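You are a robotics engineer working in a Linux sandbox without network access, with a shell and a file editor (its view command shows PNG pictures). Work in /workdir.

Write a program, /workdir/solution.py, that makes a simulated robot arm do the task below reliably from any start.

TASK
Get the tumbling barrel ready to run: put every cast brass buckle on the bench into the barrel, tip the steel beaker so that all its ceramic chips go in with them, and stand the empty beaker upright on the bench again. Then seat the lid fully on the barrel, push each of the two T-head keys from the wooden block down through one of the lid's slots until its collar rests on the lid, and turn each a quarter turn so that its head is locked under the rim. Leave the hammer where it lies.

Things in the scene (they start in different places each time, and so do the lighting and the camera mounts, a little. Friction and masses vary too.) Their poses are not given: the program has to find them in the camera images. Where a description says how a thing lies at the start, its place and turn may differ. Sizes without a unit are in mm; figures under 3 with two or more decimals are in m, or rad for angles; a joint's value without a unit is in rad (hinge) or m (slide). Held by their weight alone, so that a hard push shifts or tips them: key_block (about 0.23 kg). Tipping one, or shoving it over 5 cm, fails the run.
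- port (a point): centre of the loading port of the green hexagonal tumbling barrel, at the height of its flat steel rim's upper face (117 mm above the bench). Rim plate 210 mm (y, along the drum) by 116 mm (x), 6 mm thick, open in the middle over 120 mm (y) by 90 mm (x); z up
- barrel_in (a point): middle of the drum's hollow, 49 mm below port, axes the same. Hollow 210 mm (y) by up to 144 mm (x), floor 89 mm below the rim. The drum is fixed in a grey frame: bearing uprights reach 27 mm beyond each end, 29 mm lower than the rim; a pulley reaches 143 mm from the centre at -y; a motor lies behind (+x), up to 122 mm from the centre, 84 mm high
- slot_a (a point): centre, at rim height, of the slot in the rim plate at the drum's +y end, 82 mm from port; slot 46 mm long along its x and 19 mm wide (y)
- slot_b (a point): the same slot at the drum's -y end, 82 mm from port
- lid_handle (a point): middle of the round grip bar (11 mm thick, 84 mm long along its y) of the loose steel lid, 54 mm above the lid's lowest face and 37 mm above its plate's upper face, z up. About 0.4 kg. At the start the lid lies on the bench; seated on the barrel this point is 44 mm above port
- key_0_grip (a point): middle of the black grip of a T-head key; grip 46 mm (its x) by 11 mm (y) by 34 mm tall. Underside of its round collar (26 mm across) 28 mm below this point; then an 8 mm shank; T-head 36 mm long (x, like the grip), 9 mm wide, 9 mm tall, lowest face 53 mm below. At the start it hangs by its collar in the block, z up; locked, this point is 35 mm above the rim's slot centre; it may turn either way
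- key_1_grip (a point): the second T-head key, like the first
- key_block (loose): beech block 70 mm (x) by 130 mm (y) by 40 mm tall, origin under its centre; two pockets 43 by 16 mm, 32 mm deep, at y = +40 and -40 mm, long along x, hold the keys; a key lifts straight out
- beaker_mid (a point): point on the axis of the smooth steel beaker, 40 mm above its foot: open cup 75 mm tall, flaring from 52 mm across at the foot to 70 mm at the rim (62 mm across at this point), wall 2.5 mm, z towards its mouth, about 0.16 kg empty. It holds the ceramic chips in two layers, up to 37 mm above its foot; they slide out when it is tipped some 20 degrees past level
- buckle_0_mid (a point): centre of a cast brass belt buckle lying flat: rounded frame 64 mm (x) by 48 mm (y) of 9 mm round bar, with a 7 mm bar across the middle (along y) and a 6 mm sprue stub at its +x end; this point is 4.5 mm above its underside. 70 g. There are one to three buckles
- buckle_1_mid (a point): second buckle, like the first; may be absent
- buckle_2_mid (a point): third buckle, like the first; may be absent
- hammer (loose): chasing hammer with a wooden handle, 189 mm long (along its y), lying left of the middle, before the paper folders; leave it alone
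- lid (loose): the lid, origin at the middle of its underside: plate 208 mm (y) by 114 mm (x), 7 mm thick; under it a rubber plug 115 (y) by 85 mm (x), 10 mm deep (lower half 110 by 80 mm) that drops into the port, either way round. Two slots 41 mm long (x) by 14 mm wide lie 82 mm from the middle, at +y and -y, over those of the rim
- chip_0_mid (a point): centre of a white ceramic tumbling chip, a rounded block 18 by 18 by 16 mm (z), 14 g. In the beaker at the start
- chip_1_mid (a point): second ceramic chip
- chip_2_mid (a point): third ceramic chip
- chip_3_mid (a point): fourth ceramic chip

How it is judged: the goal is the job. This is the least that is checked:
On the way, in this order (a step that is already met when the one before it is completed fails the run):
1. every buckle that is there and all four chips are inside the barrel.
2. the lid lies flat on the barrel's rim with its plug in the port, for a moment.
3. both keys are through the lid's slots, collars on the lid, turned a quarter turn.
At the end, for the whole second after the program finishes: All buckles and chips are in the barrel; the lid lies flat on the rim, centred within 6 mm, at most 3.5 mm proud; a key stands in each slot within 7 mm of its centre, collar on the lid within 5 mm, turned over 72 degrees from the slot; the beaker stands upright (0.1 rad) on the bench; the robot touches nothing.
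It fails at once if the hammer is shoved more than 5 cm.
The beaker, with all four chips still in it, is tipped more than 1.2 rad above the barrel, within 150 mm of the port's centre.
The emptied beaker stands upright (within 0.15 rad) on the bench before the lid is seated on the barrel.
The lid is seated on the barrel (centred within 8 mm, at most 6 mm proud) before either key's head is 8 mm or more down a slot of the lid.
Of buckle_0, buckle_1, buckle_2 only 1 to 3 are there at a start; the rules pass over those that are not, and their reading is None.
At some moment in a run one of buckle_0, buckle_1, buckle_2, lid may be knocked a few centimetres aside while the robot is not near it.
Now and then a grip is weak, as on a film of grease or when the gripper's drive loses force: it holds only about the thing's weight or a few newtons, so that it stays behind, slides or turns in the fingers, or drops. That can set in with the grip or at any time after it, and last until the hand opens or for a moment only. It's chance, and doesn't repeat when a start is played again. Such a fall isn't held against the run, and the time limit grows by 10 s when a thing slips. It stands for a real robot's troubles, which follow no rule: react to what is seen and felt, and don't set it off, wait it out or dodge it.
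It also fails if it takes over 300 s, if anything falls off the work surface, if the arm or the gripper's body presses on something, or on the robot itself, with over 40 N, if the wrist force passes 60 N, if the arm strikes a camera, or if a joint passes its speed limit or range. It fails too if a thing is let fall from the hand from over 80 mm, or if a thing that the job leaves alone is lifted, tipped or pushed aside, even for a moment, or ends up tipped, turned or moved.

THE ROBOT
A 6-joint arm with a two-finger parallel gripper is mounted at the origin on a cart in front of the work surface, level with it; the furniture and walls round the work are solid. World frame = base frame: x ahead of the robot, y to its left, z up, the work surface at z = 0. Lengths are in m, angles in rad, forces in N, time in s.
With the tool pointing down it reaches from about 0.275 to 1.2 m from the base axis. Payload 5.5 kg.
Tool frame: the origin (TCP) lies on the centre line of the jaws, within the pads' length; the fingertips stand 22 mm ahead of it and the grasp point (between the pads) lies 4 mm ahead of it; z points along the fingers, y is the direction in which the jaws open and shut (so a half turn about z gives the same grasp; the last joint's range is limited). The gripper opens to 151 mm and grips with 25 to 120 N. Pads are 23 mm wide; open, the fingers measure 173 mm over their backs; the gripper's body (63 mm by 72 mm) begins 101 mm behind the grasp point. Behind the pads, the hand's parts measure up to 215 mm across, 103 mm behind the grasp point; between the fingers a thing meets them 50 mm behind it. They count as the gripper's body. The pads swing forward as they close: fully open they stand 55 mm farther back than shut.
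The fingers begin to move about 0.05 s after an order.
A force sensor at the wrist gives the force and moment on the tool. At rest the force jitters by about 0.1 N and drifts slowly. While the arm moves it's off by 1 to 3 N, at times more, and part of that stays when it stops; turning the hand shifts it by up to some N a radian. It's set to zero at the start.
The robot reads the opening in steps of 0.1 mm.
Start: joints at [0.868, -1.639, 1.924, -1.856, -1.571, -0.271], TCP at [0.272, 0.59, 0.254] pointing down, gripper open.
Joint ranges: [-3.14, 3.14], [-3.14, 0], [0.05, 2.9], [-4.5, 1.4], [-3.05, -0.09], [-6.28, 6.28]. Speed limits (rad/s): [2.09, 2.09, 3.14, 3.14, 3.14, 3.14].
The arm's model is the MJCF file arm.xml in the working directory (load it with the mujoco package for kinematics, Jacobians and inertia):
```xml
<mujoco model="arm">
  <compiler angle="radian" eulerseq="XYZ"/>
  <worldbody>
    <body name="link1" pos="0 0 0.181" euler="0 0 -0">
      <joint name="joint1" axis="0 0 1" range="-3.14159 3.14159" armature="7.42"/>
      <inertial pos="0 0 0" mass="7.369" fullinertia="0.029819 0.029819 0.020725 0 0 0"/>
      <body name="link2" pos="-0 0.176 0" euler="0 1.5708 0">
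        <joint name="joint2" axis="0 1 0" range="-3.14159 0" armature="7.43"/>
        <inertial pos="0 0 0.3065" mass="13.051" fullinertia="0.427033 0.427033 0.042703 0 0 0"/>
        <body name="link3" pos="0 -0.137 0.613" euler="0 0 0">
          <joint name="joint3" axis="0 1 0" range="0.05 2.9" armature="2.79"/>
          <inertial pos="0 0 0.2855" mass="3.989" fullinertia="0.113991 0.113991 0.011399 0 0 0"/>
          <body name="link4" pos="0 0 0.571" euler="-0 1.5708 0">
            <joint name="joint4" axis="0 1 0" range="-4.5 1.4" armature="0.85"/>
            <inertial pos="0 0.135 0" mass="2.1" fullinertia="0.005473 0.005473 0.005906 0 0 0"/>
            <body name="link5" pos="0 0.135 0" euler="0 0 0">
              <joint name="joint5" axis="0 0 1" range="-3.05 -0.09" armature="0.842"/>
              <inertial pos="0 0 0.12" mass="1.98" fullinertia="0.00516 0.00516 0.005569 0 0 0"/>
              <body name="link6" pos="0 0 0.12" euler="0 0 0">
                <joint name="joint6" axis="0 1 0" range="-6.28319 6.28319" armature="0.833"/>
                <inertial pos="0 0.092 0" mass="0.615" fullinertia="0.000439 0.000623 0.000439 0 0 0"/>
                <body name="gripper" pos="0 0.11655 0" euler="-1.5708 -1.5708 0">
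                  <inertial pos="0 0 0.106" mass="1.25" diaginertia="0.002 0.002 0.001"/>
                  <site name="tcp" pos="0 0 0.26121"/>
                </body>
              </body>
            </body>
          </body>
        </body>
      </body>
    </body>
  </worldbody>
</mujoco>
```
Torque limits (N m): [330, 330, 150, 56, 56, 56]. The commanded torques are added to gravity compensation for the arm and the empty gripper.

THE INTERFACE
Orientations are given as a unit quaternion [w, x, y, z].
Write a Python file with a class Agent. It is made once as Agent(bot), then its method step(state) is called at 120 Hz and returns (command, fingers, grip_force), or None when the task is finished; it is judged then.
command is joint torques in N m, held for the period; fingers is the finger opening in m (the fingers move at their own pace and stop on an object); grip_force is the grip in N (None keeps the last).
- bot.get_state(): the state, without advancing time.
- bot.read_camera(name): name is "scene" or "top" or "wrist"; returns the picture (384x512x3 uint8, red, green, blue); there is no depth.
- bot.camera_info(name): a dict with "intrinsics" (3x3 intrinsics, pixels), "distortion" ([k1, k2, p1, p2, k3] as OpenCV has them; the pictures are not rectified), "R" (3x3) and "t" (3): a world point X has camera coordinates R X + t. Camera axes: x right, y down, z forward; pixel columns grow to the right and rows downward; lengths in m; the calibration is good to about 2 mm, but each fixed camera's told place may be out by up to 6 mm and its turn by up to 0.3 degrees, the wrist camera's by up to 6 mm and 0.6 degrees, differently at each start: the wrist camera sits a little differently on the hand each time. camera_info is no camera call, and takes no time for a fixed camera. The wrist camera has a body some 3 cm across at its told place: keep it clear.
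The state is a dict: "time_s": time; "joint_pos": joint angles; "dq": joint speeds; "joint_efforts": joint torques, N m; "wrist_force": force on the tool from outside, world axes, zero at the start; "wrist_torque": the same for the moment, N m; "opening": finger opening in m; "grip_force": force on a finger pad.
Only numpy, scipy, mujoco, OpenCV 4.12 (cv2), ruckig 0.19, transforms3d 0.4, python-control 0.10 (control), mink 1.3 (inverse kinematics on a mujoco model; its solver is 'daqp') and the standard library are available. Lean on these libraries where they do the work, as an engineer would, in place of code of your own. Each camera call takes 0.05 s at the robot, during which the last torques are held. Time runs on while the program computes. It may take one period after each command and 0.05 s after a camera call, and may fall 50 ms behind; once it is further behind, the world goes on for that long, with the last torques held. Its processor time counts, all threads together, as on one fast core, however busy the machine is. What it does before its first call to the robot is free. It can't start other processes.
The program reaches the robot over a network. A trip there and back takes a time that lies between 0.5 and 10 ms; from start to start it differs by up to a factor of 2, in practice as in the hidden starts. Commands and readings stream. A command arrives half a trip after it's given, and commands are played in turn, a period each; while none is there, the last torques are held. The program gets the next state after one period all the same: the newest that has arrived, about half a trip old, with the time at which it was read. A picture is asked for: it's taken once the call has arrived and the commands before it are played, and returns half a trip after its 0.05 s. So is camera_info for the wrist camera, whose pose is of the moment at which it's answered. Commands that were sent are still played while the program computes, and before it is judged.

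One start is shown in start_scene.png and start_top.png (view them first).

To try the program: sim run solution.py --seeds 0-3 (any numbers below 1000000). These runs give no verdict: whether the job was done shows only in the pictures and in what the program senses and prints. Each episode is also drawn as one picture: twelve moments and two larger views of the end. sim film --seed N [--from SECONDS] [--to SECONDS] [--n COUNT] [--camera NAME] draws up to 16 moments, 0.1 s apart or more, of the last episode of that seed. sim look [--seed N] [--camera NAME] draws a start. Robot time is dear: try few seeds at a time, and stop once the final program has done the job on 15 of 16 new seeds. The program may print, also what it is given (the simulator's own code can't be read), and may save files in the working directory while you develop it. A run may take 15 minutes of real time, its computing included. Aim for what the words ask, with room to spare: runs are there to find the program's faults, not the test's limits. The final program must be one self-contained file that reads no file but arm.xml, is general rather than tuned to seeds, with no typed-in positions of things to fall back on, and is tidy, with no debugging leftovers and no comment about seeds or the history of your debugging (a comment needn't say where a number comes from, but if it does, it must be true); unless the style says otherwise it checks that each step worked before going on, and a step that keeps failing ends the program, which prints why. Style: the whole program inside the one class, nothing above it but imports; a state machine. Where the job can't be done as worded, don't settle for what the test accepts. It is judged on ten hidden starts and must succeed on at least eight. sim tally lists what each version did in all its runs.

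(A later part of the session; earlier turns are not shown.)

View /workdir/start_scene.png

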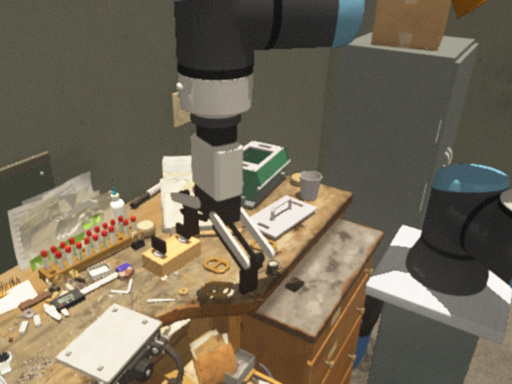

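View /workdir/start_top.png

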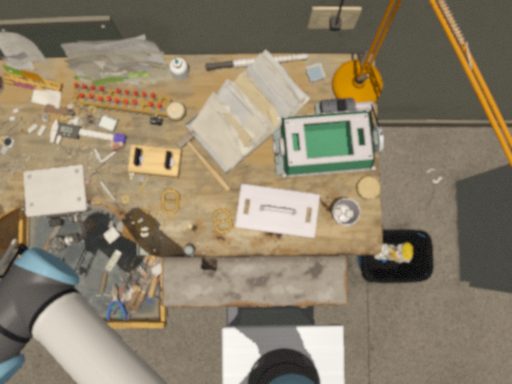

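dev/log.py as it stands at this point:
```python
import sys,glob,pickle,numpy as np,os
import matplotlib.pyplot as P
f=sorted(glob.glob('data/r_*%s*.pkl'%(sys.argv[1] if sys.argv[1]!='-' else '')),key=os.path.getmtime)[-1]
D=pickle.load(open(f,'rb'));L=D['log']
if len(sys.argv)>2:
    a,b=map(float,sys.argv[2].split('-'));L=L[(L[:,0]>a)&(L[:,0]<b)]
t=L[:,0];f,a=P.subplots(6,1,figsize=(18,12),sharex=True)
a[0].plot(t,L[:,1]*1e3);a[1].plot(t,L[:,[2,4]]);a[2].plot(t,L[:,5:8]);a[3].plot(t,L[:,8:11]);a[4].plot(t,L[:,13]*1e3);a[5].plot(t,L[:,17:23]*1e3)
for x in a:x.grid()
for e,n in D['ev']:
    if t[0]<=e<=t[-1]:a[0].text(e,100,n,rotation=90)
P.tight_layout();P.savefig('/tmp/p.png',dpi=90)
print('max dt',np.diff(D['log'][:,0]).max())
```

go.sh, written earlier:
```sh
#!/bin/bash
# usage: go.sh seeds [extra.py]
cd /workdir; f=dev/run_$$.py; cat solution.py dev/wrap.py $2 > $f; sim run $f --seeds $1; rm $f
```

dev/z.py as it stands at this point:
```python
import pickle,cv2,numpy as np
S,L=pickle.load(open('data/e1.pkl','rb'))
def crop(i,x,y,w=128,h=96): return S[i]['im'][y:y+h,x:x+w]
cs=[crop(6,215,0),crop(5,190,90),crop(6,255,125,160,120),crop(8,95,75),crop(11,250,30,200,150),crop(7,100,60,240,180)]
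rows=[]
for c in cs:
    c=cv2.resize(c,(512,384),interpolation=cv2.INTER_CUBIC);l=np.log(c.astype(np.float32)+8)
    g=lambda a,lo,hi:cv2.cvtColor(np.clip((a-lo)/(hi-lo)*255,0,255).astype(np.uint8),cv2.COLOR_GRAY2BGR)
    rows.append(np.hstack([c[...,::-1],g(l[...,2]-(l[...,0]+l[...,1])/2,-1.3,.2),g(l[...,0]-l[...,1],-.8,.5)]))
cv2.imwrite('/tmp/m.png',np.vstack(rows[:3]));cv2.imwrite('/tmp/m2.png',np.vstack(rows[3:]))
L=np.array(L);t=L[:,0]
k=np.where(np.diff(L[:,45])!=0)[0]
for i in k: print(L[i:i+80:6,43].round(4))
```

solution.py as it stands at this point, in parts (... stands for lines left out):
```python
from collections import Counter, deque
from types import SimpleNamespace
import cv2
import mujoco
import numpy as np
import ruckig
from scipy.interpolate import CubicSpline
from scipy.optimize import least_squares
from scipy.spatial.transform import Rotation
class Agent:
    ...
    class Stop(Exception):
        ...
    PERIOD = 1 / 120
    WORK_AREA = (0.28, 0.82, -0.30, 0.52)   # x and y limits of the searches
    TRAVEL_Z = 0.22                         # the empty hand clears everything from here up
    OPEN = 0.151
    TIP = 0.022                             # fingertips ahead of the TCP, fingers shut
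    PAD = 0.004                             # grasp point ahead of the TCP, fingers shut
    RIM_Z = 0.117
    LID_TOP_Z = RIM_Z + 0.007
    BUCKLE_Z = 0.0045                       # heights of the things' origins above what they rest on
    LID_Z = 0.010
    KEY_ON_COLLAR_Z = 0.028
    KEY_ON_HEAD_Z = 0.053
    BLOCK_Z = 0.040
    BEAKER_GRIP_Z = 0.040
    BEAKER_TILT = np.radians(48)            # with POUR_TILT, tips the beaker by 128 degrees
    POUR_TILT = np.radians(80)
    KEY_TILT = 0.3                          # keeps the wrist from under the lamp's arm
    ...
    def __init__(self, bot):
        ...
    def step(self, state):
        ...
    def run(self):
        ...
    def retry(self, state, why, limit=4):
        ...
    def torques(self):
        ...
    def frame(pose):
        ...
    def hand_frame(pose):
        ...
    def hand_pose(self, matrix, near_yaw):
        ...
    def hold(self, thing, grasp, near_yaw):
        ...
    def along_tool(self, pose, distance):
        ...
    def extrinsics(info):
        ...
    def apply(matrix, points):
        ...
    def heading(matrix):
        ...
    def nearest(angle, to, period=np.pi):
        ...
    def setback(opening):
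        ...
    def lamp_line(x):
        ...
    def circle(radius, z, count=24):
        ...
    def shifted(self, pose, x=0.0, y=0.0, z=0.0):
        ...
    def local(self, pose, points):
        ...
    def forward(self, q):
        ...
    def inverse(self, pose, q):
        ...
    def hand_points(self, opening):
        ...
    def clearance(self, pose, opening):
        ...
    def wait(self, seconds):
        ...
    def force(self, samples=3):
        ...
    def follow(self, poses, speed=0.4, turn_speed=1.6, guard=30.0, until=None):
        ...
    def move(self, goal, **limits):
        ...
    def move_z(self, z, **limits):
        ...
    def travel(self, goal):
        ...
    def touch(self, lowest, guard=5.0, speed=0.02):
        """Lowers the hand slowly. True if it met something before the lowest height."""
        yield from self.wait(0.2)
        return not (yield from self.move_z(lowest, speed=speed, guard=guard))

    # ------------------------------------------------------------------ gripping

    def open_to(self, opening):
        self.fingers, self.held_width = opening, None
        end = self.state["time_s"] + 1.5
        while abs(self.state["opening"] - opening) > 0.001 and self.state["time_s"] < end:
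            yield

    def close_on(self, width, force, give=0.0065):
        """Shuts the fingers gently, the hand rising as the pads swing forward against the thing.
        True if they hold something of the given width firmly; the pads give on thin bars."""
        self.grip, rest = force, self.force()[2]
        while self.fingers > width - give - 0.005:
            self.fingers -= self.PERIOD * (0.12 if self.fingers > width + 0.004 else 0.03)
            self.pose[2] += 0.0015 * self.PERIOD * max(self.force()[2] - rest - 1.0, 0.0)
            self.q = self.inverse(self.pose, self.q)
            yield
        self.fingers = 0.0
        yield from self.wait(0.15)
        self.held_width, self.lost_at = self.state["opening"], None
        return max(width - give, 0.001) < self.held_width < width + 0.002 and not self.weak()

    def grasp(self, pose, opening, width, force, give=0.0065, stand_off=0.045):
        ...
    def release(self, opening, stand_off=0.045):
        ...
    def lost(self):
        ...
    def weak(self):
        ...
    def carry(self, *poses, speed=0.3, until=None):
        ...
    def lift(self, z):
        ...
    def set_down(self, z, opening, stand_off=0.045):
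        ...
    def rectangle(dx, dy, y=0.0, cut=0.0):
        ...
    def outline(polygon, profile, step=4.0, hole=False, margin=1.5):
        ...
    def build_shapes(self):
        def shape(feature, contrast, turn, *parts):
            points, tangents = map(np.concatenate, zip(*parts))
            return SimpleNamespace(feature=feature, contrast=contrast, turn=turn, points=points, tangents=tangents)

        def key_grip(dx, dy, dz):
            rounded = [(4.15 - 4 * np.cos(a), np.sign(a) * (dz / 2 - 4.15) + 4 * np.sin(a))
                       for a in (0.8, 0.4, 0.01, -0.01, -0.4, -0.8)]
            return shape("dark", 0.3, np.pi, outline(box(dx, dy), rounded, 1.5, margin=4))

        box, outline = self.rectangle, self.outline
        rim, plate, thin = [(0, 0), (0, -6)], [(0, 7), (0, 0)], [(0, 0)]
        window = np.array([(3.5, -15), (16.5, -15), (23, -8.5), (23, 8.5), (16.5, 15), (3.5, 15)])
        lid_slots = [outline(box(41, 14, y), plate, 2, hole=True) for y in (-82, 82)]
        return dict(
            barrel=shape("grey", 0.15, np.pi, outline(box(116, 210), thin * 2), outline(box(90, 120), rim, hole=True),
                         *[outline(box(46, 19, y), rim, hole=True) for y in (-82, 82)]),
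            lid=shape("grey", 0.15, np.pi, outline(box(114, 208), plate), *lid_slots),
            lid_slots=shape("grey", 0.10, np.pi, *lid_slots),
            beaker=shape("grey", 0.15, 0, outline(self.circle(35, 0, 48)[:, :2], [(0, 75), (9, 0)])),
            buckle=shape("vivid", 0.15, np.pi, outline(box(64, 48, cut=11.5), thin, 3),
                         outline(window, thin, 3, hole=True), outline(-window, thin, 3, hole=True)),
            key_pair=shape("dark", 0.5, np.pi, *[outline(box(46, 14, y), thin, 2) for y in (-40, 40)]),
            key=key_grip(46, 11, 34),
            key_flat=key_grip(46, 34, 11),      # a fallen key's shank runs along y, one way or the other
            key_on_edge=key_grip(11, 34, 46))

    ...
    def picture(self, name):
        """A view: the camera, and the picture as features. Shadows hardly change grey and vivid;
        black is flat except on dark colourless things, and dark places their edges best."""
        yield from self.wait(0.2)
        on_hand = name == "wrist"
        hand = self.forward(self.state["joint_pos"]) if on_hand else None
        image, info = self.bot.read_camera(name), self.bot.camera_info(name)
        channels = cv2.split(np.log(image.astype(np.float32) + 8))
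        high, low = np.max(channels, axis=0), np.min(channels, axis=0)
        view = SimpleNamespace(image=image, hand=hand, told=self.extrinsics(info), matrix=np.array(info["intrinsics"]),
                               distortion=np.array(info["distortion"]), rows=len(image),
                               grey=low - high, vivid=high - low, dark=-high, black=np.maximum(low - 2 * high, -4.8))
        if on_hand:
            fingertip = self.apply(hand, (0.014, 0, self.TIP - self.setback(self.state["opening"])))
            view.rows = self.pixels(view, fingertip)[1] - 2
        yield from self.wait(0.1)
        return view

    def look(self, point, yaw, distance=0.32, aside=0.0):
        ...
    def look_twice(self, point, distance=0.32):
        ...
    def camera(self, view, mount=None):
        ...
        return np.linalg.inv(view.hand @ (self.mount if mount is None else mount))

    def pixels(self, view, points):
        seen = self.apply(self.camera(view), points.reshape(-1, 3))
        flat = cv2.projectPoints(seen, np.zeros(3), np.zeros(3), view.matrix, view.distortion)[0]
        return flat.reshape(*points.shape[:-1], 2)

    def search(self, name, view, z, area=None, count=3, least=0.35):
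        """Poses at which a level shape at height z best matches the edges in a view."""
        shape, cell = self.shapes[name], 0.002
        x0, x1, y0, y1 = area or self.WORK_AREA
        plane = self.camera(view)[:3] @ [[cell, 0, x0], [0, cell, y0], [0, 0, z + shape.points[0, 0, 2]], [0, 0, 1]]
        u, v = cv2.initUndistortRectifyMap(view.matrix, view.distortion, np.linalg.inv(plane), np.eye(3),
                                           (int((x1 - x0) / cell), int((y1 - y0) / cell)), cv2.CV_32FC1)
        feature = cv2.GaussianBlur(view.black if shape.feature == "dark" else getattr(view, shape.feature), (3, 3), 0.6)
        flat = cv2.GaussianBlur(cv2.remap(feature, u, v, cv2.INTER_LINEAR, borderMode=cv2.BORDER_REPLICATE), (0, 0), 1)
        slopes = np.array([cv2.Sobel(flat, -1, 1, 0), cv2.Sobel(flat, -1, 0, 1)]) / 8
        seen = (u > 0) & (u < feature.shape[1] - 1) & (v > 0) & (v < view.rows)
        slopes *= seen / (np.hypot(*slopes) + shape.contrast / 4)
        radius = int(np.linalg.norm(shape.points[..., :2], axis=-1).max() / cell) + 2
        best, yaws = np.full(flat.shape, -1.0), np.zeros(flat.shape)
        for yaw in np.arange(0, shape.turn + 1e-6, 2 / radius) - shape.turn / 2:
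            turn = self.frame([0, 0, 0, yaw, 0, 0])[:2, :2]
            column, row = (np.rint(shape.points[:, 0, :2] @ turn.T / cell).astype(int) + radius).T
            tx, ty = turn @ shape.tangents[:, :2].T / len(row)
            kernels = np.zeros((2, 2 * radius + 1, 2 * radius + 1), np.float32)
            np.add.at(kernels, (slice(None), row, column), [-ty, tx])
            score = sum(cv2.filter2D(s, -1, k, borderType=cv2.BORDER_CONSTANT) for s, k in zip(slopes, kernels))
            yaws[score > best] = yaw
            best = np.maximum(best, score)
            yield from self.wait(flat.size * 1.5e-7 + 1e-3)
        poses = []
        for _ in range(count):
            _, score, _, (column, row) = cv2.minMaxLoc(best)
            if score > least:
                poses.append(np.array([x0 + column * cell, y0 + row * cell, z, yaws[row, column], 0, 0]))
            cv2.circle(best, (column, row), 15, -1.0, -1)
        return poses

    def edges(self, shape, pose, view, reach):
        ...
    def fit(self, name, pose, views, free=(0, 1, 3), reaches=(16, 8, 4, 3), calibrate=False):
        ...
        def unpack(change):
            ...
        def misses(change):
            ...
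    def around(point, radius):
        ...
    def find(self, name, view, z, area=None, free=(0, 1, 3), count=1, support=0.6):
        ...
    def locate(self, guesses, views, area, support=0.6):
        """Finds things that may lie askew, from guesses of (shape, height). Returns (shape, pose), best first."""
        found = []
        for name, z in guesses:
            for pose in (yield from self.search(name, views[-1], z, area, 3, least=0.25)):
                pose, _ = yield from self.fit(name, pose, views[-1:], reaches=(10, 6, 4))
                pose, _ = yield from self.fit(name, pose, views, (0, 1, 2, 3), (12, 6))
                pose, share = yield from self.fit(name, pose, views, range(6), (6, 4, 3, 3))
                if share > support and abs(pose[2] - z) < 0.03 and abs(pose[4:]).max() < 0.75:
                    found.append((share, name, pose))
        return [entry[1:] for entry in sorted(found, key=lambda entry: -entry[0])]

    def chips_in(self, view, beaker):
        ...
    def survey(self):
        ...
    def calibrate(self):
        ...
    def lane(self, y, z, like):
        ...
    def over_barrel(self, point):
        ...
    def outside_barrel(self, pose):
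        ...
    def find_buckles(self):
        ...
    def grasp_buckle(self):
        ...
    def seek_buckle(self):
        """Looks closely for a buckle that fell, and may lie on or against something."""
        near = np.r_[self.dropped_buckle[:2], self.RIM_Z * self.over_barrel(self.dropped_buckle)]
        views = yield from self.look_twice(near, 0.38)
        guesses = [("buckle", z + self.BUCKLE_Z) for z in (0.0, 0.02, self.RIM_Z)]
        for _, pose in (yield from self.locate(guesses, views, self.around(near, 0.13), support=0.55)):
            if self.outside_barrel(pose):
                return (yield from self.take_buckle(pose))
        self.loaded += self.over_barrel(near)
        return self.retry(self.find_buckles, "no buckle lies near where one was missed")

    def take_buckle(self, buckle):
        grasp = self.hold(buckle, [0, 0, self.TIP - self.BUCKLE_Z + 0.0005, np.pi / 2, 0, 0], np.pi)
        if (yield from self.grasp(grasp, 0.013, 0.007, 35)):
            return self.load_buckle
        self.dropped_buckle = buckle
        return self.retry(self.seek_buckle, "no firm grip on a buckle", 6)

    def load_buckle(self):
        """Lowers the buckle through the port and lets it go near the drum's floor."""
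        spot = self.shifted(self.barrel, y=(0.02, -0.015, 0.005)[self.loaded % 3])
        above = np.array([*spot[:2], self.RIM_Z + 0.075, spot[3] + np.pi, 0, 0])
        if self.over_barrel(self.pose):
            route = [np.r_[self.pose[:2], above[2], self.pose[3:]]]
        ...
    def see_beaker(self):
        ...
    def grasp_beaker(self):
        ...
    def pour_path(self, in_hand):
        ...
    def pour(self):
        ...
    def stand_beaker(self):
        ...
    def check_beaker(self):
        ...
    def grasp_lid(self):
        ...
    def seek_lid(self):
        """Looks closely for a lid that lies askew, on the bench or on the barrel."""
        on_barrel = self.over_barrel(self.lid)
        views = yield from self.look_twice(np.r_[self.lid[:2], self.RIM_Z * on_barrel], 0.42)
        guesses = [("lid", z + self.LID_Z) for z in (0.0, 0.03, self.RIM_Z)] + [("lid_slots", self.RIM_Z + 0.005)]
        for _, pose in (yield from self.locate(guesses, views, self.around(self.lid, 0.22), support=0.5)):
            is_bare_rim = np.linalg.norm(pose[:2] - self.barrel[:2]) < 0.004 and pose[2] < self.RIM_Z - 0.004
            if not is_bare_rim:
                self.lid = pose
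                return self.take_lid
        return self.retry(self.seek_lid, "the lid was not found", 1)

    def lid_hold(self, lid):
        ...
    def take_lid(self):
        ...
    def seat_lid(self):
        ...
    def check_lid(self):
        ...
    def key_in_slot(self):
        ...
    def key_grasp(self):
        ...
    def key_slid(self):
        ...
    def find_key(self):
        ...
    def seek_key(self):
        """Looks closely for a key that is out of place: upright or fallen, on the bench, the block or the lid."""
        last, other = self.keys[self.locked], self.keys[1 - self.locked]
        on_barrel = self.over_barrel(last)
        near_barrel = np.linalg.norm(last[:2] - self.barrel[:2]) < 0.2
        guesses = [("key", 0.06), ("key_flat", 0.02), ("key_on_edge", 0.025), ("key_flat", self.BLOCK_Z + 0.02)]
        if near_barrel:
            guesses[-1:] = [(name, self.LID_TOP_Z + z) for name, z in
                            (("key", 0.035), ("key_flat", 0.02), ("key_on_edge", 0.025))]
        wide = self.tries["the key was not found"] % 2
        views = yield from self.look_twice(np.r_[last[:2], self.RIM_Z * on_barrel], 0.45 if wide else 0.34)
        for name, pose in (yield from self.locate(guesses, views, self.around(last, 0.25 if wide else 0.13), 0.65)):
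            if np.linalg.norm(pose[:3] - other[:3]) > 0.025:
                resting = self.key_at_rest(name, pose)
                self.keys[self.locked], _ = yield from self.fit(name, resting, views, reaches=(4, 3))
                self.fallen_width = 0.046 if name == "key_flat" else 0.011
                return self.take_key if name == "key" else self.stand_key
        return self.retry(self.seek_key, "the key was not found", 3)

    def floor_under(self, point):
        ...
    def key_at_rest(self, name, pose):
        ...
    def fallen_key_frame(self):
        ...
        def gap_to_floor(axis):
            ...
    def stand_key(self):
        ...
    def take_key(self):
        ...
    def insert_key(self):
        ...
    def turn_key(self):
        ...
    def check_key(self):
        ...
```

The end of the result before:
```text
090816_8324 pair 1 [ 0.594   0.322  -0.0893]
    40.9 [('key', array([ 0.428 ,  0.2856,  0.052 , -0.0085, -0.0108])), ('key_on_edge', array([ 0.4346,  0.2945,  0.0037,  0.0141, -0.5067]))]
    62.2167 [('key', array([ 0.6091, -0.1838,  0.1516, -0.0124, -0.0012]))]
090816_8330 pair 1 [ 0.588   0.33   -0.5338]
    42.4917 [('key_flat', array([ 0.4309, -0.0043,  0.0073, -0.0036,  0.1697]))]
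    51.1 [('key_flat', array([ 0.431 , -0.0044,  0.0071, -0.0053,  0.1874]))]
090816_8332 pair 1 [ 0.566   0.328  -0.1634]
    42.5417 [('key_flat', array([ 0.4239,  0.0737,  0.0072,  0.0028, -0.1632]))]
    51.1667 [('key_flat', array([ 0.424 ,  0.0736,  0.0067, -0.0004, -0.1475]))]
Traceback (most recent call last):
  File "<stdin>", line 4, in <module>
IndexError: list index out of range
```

```bash
cd /workdir; python - <<'E'
exec(open('/workdir/dev/ed.py').read())
R("""view.black if shape.feature == "dark" else getattr(view, shape.feature)""","getattr(view, shape.search_feature)")
R("""        def shape(feature, contrast, turn, *parts):
            points, tangents = map(np.concatenate, zip(*parts))
            return SimpleNamespace(feature=feature, contrast=contrast, turn=turn, points=points, tangents=tangents)
""","""        \"\"\"Each shape names the feature that falls, by its contrast at least, across its outline,
        and the turn over which it is sought.\"\"\"
        def shape(feature, contrast, turn, *parts, search_feature=None):
            points, tangents = map(np.concatenate, zip(*parts))
            return SimpleNamespace(feature=feature, search_feature=search_feature or feature, contrast=contrast,
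                                   turn=turn, points=points, tangents=tangents)
""")
R("rounded, 1.5, margin=4))",'rounded, 1.5, margin=4), search_feature="black")')
R("""                if share > support and abs(pose[2] - z) < 0.03 and abs(pose[4:]).max() < 0.75:
""","""                above_bench = self.apply(self.frame(pose), self.shapes[name].points)[..., 2].min() > -0.004
                if share > support and above_bench and abs(pose[2] - z) < 0.03 and abs(pose[4:]).max() < 0.75:
""")
W()
E
python - <<'E'
exec(open('/workdir/dev/off.py').read())
for f in sorted(glob.glob('/workdir/data/r_09*')):
    tag=f[-15:-4];A,V,D=load(tag);print(tag)
    S=[v for v in V if v.st=='seek_key'][:4]
    for vs in zip(S[::2],S[1::2]):
        c=np.mean([np.linalg.inv(A.camera(v))[:2,3] for v in vs],0)
        g=[("key",.06),("key_flat",.02),("key_on_edge",.025),("key_flat",.06)] if vs[0].hand[1,3]>-.05 or vs[0].hand[0,3]<.55 else [("key",.159),("key_flat",.144)]
        print('   ',vs[0].t,[(n,p[[0,1,2,4,5]]) for n,p in run(A.locate(g,vs,A.around(c,.16),.65))])
    for v in [v for v in V if v.st=='find_key']:
        c=np.linalg.inv(A.camera(v))[:2,3]+(.04,0);print('    find',run(A.find('key',v,.068,A.around(c,.055),count=2,support=.75)))
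E
```

```text
090816_8324
    40.9 [('key', array([ 0.428 ,  0.2856,  0.052 , -0.0085, -0.0108]))]
    62.2167 [('key', array([ 0.6091, -0.1838,  0.1516, -0.0124, -0.0012]))]
    find [array([ 0.5901,  0.2857,  0.068 , -0.1167,  0.    ,  0.    ])]
090816_8330
    42.4917 [('key_flat', array([ 0.4309, -0.0043,  0.0073, -0.0036,  0.1697]))]
    51.1 [('key_flat', array([ 0.431 , -0.0044,  0.0071, -0.0053,  0.1874]))]
    find [array([ 0.5696,  0.3012,  0.068 , -0.5107,  0.    ,  0.    ])]
090816_8332
    42.5417 [('key_flat', array([ 0.4239,  0.0737,  0.0072,  0.0028, -0.1632]))]
    51.1667 [('key_flat', array([ 0.424 ,  0.0736,  0.0067, -0.0004, -0.1475]))]
    find [array([ 0.5579,  0.2932,  0.068 , -0.157 ,  0.    ,  0.    ])]
090816_8333
    42.4 [('key_flat', array([ 0.4006,  0.0663,  0.0074,  0.0004, -0.1565]))]
    51.3083 [('key_flat', array([ 0.4006,  0.0663,  0.0074,  0.0049, -0.1391]))]
    find [array([0.5403, 0.3148, 0.068 , 0.3313, 0.    , 0.    ])]
091444_8324
    35.4333 [('key', array([ 0.5901,  0.2857,  0.0668,  0.0026, -0.0088])), ('key_on_edge', array([ 0.6056,  0.3636,  0.0453,  0.0111, -0.0053]))]
    48.9333 [('key_flat', array([0.4059, 0.0231, 0.0068, 0.0011, 0.1484]))]
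    find [array([ 0.5901,  0.2857,  0.068 , -0.1167,  0.    ,  0.    ])]
091444_8330
    40.7917 [('key', array([ 0.4321,  0.302 ,  0.0522, -0.0001, -0.0037]))]
    47.0917 [('key', array([ 0.4317,  0.3021,  0.0521, -0.0018, -0.0043])), ('key_on_edge', array([ 0.4274,  0.3038,  0.046 ,  0.0616, -0.0118]))]
    find [array([ 0.5696,  0.3012,  0.068 , -0.5107,  0.    ,  0.    ])]
091444_8332
    48.2917 [('key', array([ 0.4295,  0.0247,  0.052 , -0.0048, -0.0076]))]
    79.5333 [('key_flat', array([ 0.4217,  0.2176,  0.0067, -0.005 ,  0.1745]))]
    find [array([ 0.5579,  0.2932,  0.068 , -0.157 ,  0.    ,  0.    ])]
    find [array([ 0.5576,  0.293 ,  0.068 , -0.1585,  0.    ,  0.    ])]
    find [array([ 0.5702,  0.3723,  0.068 , -0.1566,  0.    ,  0.    ])]
091444_8333
    40.9 [('key_flat', array([0.4315, 0.1119, 0.0068, 0.0125, 0.1687])), ('key_on_edge', array([0.3599, 0.2353, 0.0194, 0.0355, 0.1124]))]
    find [array([0.5403, 0.3148, 0.068 , 0.3313, 0.    , 0.    ])]
```

```bash
cd /workdir; python - <<'E'
exec(open('/workdir/dev/ed.py').read())
R("if np.linalg.norm(pose[:3] - other[:3]) > 0.025:","if np.linalg.norm(pose[:3] - other[:3]) > 0.035:")
W()
E
cat > dev/x_mix.py <<'E'
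# test rig: a buckle let go low over the lid, a pour broken off, the lid set down off centre, a key aimed off its slot
_carry=Agent.carry
def carry(s,*poses,**k):
    D=s.__dict__.setdefault('_did',set())
    if s._name=='load_buckle' and 'b' not in D:
        D.add('b'); p=s.shifted(s.lid,*BUCKLE_AT)
        yield from _carry(s,poses[0],np.r_[p[:2],.12,s.pose[3:]],np.r_[p[:2],.088,s.pose[3:]])
        s.fingers=.014; yield from s.wait(.3); s.fingers=0; yield from s.wait(.3)
    if s._name=='seat_lid' and 'l' not in D:
        D.add('l'); poses=[poses[0]+np.r_[LID_OFF,0,0,0,0]]
    return (yield from _carry(s,*poses,**k))
Agent.carry=carry
_weak=Agent.weak
def weak(s):
    D=s.__dict__.setdefault('_did',set())
    if s._name=='pour' and s.pose[5]>.6 and 'p' not in D: D.add('p'); return True
    return _weak(s)
Agent.weak=weak
_take=Agent.take_key
def take_key(s):
    if s.locked==0: s.keys[0]=s.shifted(s.keys[0],x=.0045); s.key_slid=lambda:iter(())
    return (yield from _take(s))
Agent.take_key=take_key
_loc=Agent.locate
def locate(s,*a,**k):
    r=yield from _loc(s,*a,**k); print('  located',r[:3]); return r
Agent.locate=locate
E
(cat dev/x_mix.py; echo 'BUCKLE_AT=(0.0,0.11);LID_OFF=(0.004,0)') > dev/x_a.py; (cat dev/x_mix.py; echo 'BUCKLE_AT=(0.02,0.03);LID_OFF=(0.012,0.015)') > dev/x_b.py
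dev/go.sh 21,23 dev/x_key.py > /tmp/o1 & dev/go.sh 8 dev/x_a.py > /tmp/o2 & dev/go.sh 11 dev/x_b.py > /tmp/o3 & wait; cat /tmp/o1 /tmp/o2 /tmp/o3
```

```text
seed 21: ran (198.47 s)
  peaks (forces smoothed over 0.04 s; joint_speed as a share of its limit): {'wrist_N': 12.28, 'joint_speed': 0.51}
  printed:
    39.5 s: a key dropped; going to seek_key
      located [('key_flat', array([0.3566, 0.1465, 0.007 , 0.0852, 0.0854, 0.201 ])), ('key_flat', array([ 0.3441,  0.2443,  0.011 , -0.2726,  0.0313,  0.3097]))]
    57.2 s: a fallen key was picked up; going to find_key
      located [('key_flat', array([ 0.4428,  0.0748,  0.0074, -0.0051, -0.0066, -0.1921]))]
    77.8 s: no firm grip on the fallen key; going to seek_key
      located [('key_flat', array([ 0.4424,  0.0749,  0.0074, -0.0022, -0.0017, -0.1345]))]
    92.4 s: no firm grip on the fallen key; going to seek_key
      located [('key_flat', array([ 0.442 ,  0.075 ,  0.0076, -0.0064,  0.0016, -0.1293]))]
    114.2 s: a fallen key was picked up; going to find_key
      located [('key_flat', array([ 0.4429,  0.0691,  0.0074, -0.0014,  0.0011, -0.1705]))]
    141.9 s: a fallen key was picked up; going to find_key
      located [('key_flat', array([ 0.4429,  0.0747,  0.0075, -0.0022, -0.0088, -0.1966]))]
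    169.4 s: a fallen key was picked up; going to find_key
      located [('key_flat', array([ 0.4428,  0.0747,  0.0075, -0.0017, -0.0071, -0.1955]))]
    STOPPED in stand_key a fallen key was picked up (5 times)
    id 091855_8333 survey@0 calibrate@6 grasp_lid@15 take_lid@19 seat_lid@24 check_lid@28 find_key@31 take_key@34 insert_key@38 seek_key@40 stand_key@45 find_key@57 seek_key@64 stand_key@72 seek_key@78 stand_key@86 seek_key@92 stand_key@101 find_key@114 seek_key@122 stand_key@129 find_key@142 seek_key@149 stand_key@156 find_key@169 seek_key@177 stand_key@184
seed 23: ran (167.7 s)
  peaks (forces smoothed over 0.04 s; joint_speed as a share of its limit): {'wrist_N': 12.72, 'joint_speed': 0.51}
  printed:
    39.6 s: a key dropped; going to seek_key
      located [('key_flat', array([ 0.436 ,  0.1837,  0.0065,  0.3187, -0.0012,  0.1631]))]
    57.1 s: a fallen key was picked up; going to find_key
      located [('key_flat', array([ 0.4285,  0.0767,  0.0068,  0.0014, -0.0027, -0.1692]))]
    84.3 s: a fallen key was picked up; going to find_key
      located [('key_flat', array([ 0.4285,  0.0755,  0.0067, -0.0026, -0.0004, -0.1735]))]
    111.6 s: a fallen key was picked up; going to find_key
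      located [('key_flat', array([ 0.4285,  0.0767,  0.0069, -0.0018, -0.0034, -0.1729]))]
    138.9 s: a fallen key was picked up; going to find_key
      located [('key_flat', array([ 0.4285,  0.0763,  0.0068, -0.002 , -0.0023, -0.1755]))]
    STOPPED in stand_key a fallen key was picked up (5 times)
    id 091855_8332 survey@0 calibrate@6 grasp_lid@15 take_lid@19 seat_lid@24 check_lid@28 find_key@31 take_key@34 insert_key@38 seek_key@40 stand_key@45 find_key@57 seek_key@64 stand_key@71 find_key@84 seek_key@92 stand_key@98 find_key@112 seek_key@119 stand_key@126 find_key@139 seek_key@146 stand_key@153
seed 21 drawn, picture: /workdir/pics/film_24_21.png
seed 23 drawn, picture: /workdir/pics/film_24_23.png
2 run
seed 8: ran (52.47 s)
  peaks (forces smoothed over 0.04 s; joint_speed as a share of its limit): {'wrist_N': 9.81, 'joint_speed': 0.51}
  printed:
      located [('buckle', array([0.4309, 0.2093, 0.0032, 0.0282, 0.0118, 0.0126])), ('buckle', array([0.4309, 0.2093, 0.0032, 0.0281, 0.0118, 0.0127]))]
    34.4 s: a buckle slipped on its way into the drum; going to seek_buckle
      located []
    41.4 s: no buckle lies near where one was missed; going to find_buckles
    46.3 s: no buckle found; going to find_buckles
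    STOPPED in find_buckles no buckle found (2 times)
    id 091855_8332 survey@0 calibrate@6 find_buckles@15 grasp_buckle@20 seek_buckle@22 load_buckle@32 seek_buckle@34 find_buckles@41 find_buckles@46
seed 8 drawn, picture: /workdir/pics/film_23_8.png
1 run
seed 11: ran (134.04 s)
  peaks (forces smoothed over 0.04 s; joint_speed as a share of its limit): {'wrist_N': 12.66, 'joint_speed': 0.57}
  printed:
    28.9 s: a buckle slipped on its way into the drum; going to seek_buckle
      located [('buckle', array([ 0.4258,  0.0376,  0.0202, -0.9072,  0.002 ,  0.0019])), ('buckle', array([ 0.4258,  0.0376,  0.0202, -0.9072,  0.002 ,  0.0019]))]
    72.6 s: the beaker was not seen to be emptied; going to grasp_beaker
    104.3 s: no firm grip on the lid; going to grasp_lid
    119.4 s: the lid is not on the port; going to seek_lid
      located []
    126.0 s: the lid was not found; going to seek_lid
      located []
    STOPPED in seek_lid the lid was not found (2 times)
    id 091855_8330 survey@0 calibrate@6 find_buckles@15 grasp_buckle@20 load_buckle@26 seek_buckle@29 load_buckle@41 find_buckles@46 grasp_beaker@51 pour@62 stand_beaker@66 check_beaker@70 grasp_beaker@73 pour@81 stand_beaker@90 check_beaker@94 grasp_lid@97 take_lid@99 grasp_lid@104 take_lid@108 seat_lid@113 check_lid@116 seek_lid@119 seek_lid@126
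seed 11 drawn, picture: /workdir/pics/film_21_11.png
1 run
```

```bash
cd /workdir; ls -t data | head -5; sim film --seed 23 --from 53 --to 58.5 --n 16 --camera wrist; python - <<'E'
exec(open('/workdir/dev/off.py').read())
A,V,D=load('091855_8330');im=[v.image[...,::-1] for v in V if v.t>116][:4]
cv2.imwrite('/tmp/m.png',np.hstack(im));print(A.barrel)
E
sim film --seed 8 --from 20 --to 42 --n 12 --camera wrist; python dev/log.py 091855_8333 72-115
```

View /tmp/m.png

View /tmp/p.png

```text
r_091855_8333.pkl
r_091855_8332.pkl
r_091855_8330.pkl
r_091444_8332.pkl
r_091444_8324.pkl
picture: /workdir/pics/part_1_23.png
[ 0.6149 -0.1285  0.117   0.0846  0.      0.    ]
picture: /workdir/pics/part_2_8.png
max dt 0.06670000000000087
```

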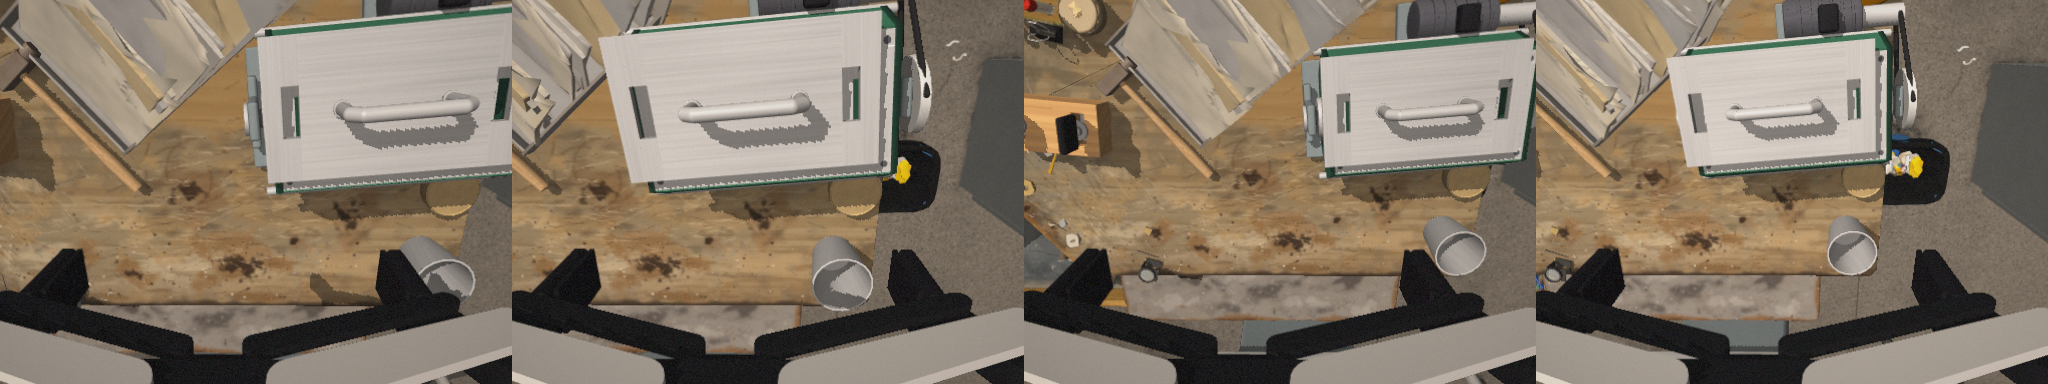

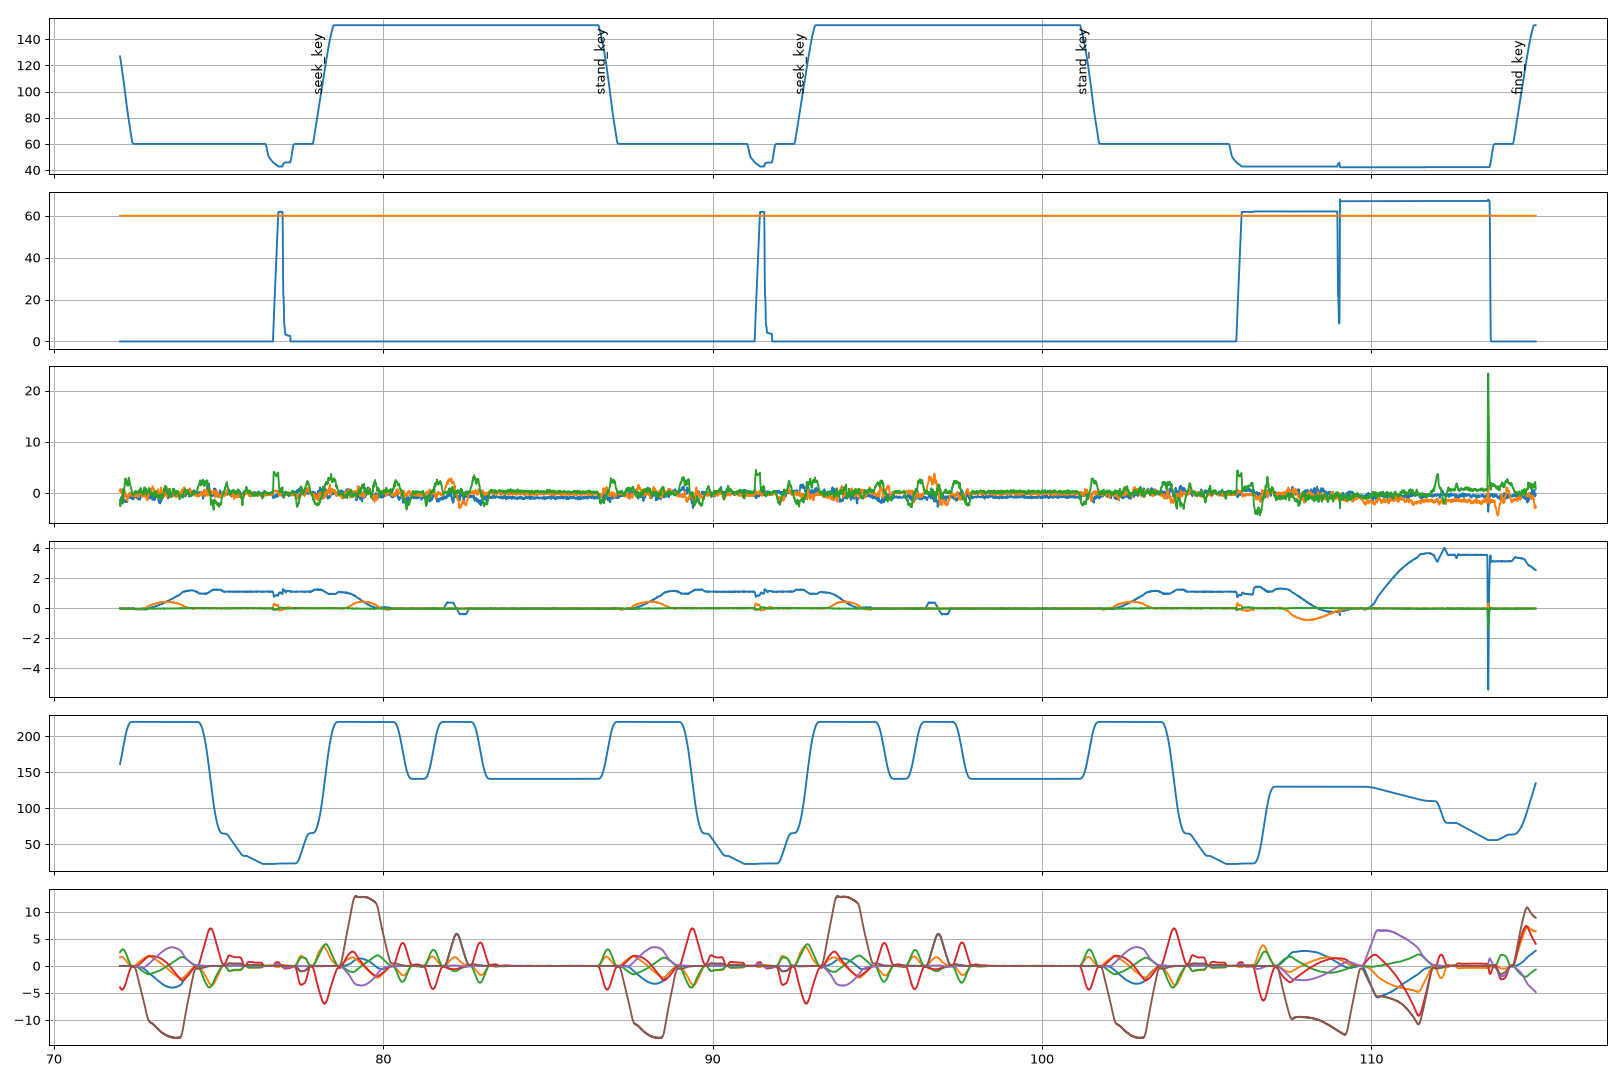

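View /workdir/pics/part_1_23.png

View /workdir/pics/part_2_8.png

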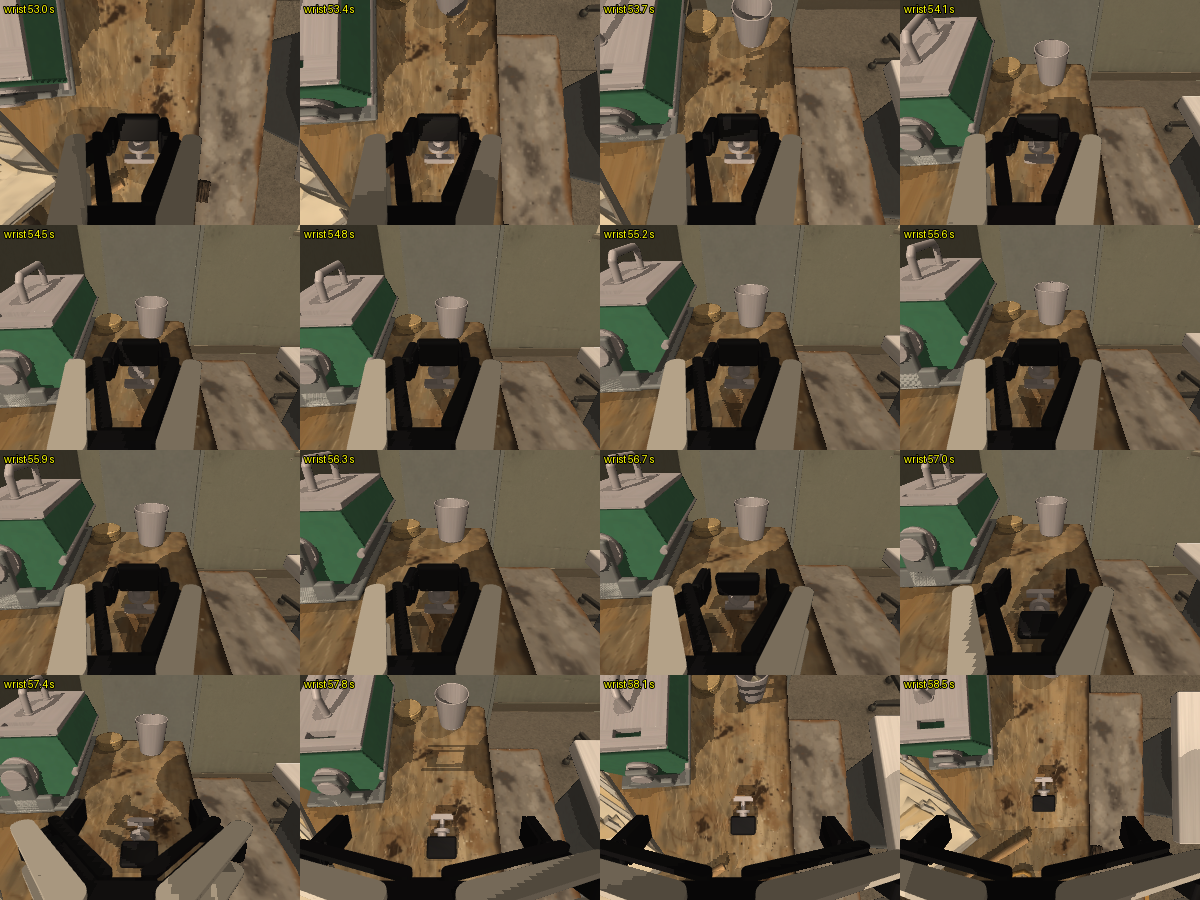

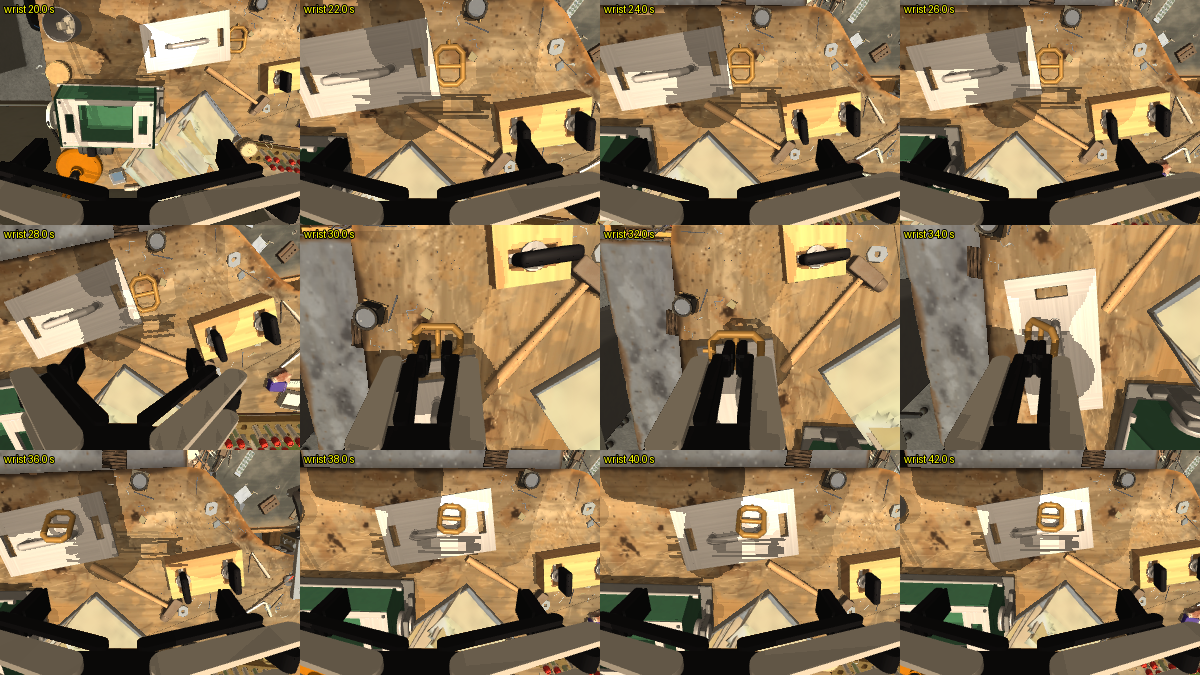

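```bash
cd /workdir; sed -i "s/s._id=.*/s._id='%s_%04d'%(_tm.strftime('%H%M%S'),int(abs(s.q[0])*1e7+abs(s.q[3])*1e8)%10000)/" dev/wrap.py; python - <<'E'
exec(open('/workdir/dev/ed.py').read())
B("    def open_to(self","    def close_on(",'''    def open_to(self, opening):
        """Sets the opening. A held thing is let go slowly, since the pads drag it as they swing back."""
        if self.held_width and not self.lost():
            self.fingers = self.state["opening"] - 0.003
            for _ in range(60):
                self.fingers = min(self.fingers + 0.018 * self.PERIOD, opening)
                yield
        self.fingers, self.held_width = opening, None
        end = self.state["time_s"] + 1.5
        while abs(self.state["opening"] - opening) > 0.001 and self.state["time_s"] < end:
            yield

''')
R('''area=None, count=3, least=0.35):
        """Poses at which a level shape at height z best matches the edges in a view."""''','''area=None, count=3, least=0.35, tilt=(0, 0)):
        """Poses at which a shape at height z, of a given pitch and roll, best matches the edges in a view."""''')
R("""            turn = self.frame([0, 0, 0, yaw, 0, 0])[:2, :2]""","""            turn = self.frame([0, 0, 0, yaw, *tilt])[:2, :2]""")
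R("z, yaws[row, column], 0, 0]))","z, yaws[row, column], *tilt]))")
R('''from guesses of (shape, height). Returns (shape, pose), best first."""
        found = []
        for name, z in guesses:
            for pose in (yield from self.search(name, views[-1], z, area, 3, least=0.25)):''','''from guesses of (shape, height[, pitch, roll]).
        Returns pairs of shape and pose, the best first."""
        found = []
        for name, z, *tilt in guesses:
            for pose in (yield from self.search(name, views[-1], z, area, 2, 0.25, tilt or (0, 0))):''')
R("abs(pose[4:]).max() < 0.75","abs(pose[4:] - (tilt or 0)).max() < 0.6")
R("""for z in (0.0, 0.02, self.RIM_Z)]
""","""for z in (0.0, 0.02, self.RIM_Z)]
        guesses += [("buckle", 0.035, *tilt) for tilt in ((0.6, 0), (-0.6, 0), (0, 0.6), (0, -0.6))]
""")
R("grey=low - high, vivid=high - low, dark=-high, black=np.maximum(low - 2 * high, -4.8))","""grey=low - high, vivid=high - low, pale=low, dark=-high,
                               black=np.maximum(low - 2 * high, -4.8))""")
R("""            lid_slots=shape(""","""            lid_on_rim=shape("pale", 0.15, np.pi, outline(box(114, 208), thin_top, 8),
                             *[outline(box(41, 14, y), thin_top, 2, hole=True) for y in (-82, 82)]),
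            lid_slots=shape(""")
R("rim, plate, thin = [(0, 0), (0, -6)], [(0, 7), (0, 0)], [(0, 0)]","rim, plate, thin, thin_top = [(0, 0), (0, -6)], [(0, 7), (0, 0)], [(0, 0)], [(0, 7)]")
R("""[("lid", z + self.LID_Z) for z in (0.0, 0.03, self.RIM_Z)] + [("lid_slots", self.RIM_Z + 0.005)]""","""[("lid", self.LID_Z), ("lid", self.LID_Z + 0.03), ("lid_on_rim", self.RIM_Z + 0.007)]""")
W()
E
sed -i 's/v.dark=-h;/v.dark=-h;v.pale=lo;/' dev/off.py; python - <<'E'
exec(open('/workdir/dev/off.py').read())
A,V,D=load('091855_8330');S=[v for v in V if v.st in('seek_lid','check_lid')]
f=A.fit
def fit(*a,**k):
    r=yield from f(*a,**k)
    if len(a)>3 and len(a[3])==6:print('      ',a[0],r)
    return r
A.fit=fit
for vs in zip(S[::2],S[1::2]): print(run(A.locate([("lid",.124),("lid_on_rim",.124)],vs,A.around(A.barrel,.22),.5)))
A,V,D=load('084528_8330');S=[v for v in V if v.st=='check_lid'];print(run(A.locate([("lid_on_rim",.124)],S,A.around(A.barrel,.22),.3)),A.barrel)
S=[v for v in V if v.st=='calibrate'][:2];print(run(A.locate([("lid_on_rim",.124)],S,A.around(A.barrel,.22),.3)))
E
```

```text
       lid (array([ 0.6178, -0.1137,  0.1256,  0.0841, -0.0114, -0.0018]), np.float64(0.36325678496868474))
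       lid_on_rim (array([ 0.6266, -0.1132,  0.1263,  0.0863,  0.0044, -0.0076]), np.float64(0.871875))
       lid_on_rim (array([ 0.6283, -0.1472,  0.1433,  0.0835,  0.0728, -0.0045]), np.float64(0.33214285714285713))
[('lid_on_rim', array([ 0.6266, -0.1132,  0.1263,  0.0863,  0.0044, -0.0076]))]
       lid (array([ 0.6269, -0.1129,  0.1307,  0.0873,  0.0052, -0.0611]), np.float64(0.3821782178217822))
       lid_on_rim (array([ 0.6267, -0.1135,  0.1262,  0.086 ,  0.0112, -0.0045]), np.float64(0.8941504178272981))
       lid_on_rim (array([ 0.6293, -0.1487,  0.1516,  0.0864,  0.1162,  0.0471]), np.float64(0.4070175438596491))
[('lid_on_rim', array([ 0.6267, -0.1135,  0.1262,  0.086 ,  0.0112, -0.0045]))]
       lid_on_rim (array([ 0.6267, -0.1135,  0.1262,  0.0861,  0.0102, -0.0046]), np.float64(0.8913649025069638))
       lid_on_rim (array([ 0.6293, -0.1487,  0.1516,  0.0856,  0.1081,  0.0451]), np.float64(0.4070175438596491))
[('lid_on_rim', array([ 0.6267, -0.1135,  0.1262,  0.0861,  0.0102, -0.0046]))]
[('lid_on_rim', array([ 0.6156, -0.1285,  0.1169,  0.0846,  0.025 , -0.0033])), ('lid_on_rim', array([ 0.6131, -0.099 ,  0.1168,  0.0871,  0.0456, -0.0239]))] [ 0.615  -0.1285  0.117   0.0848  0.      0.    ]
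[('lid_on_rim', array([ 0.6155, -0.1266,  0.1116,  0.0854,  0.1568, -0.0052])), ('lid_on_rim', array([ 0.6269, -0.2903,  0.1239,  0.0314,  0.1133, -0.1703]))]
```

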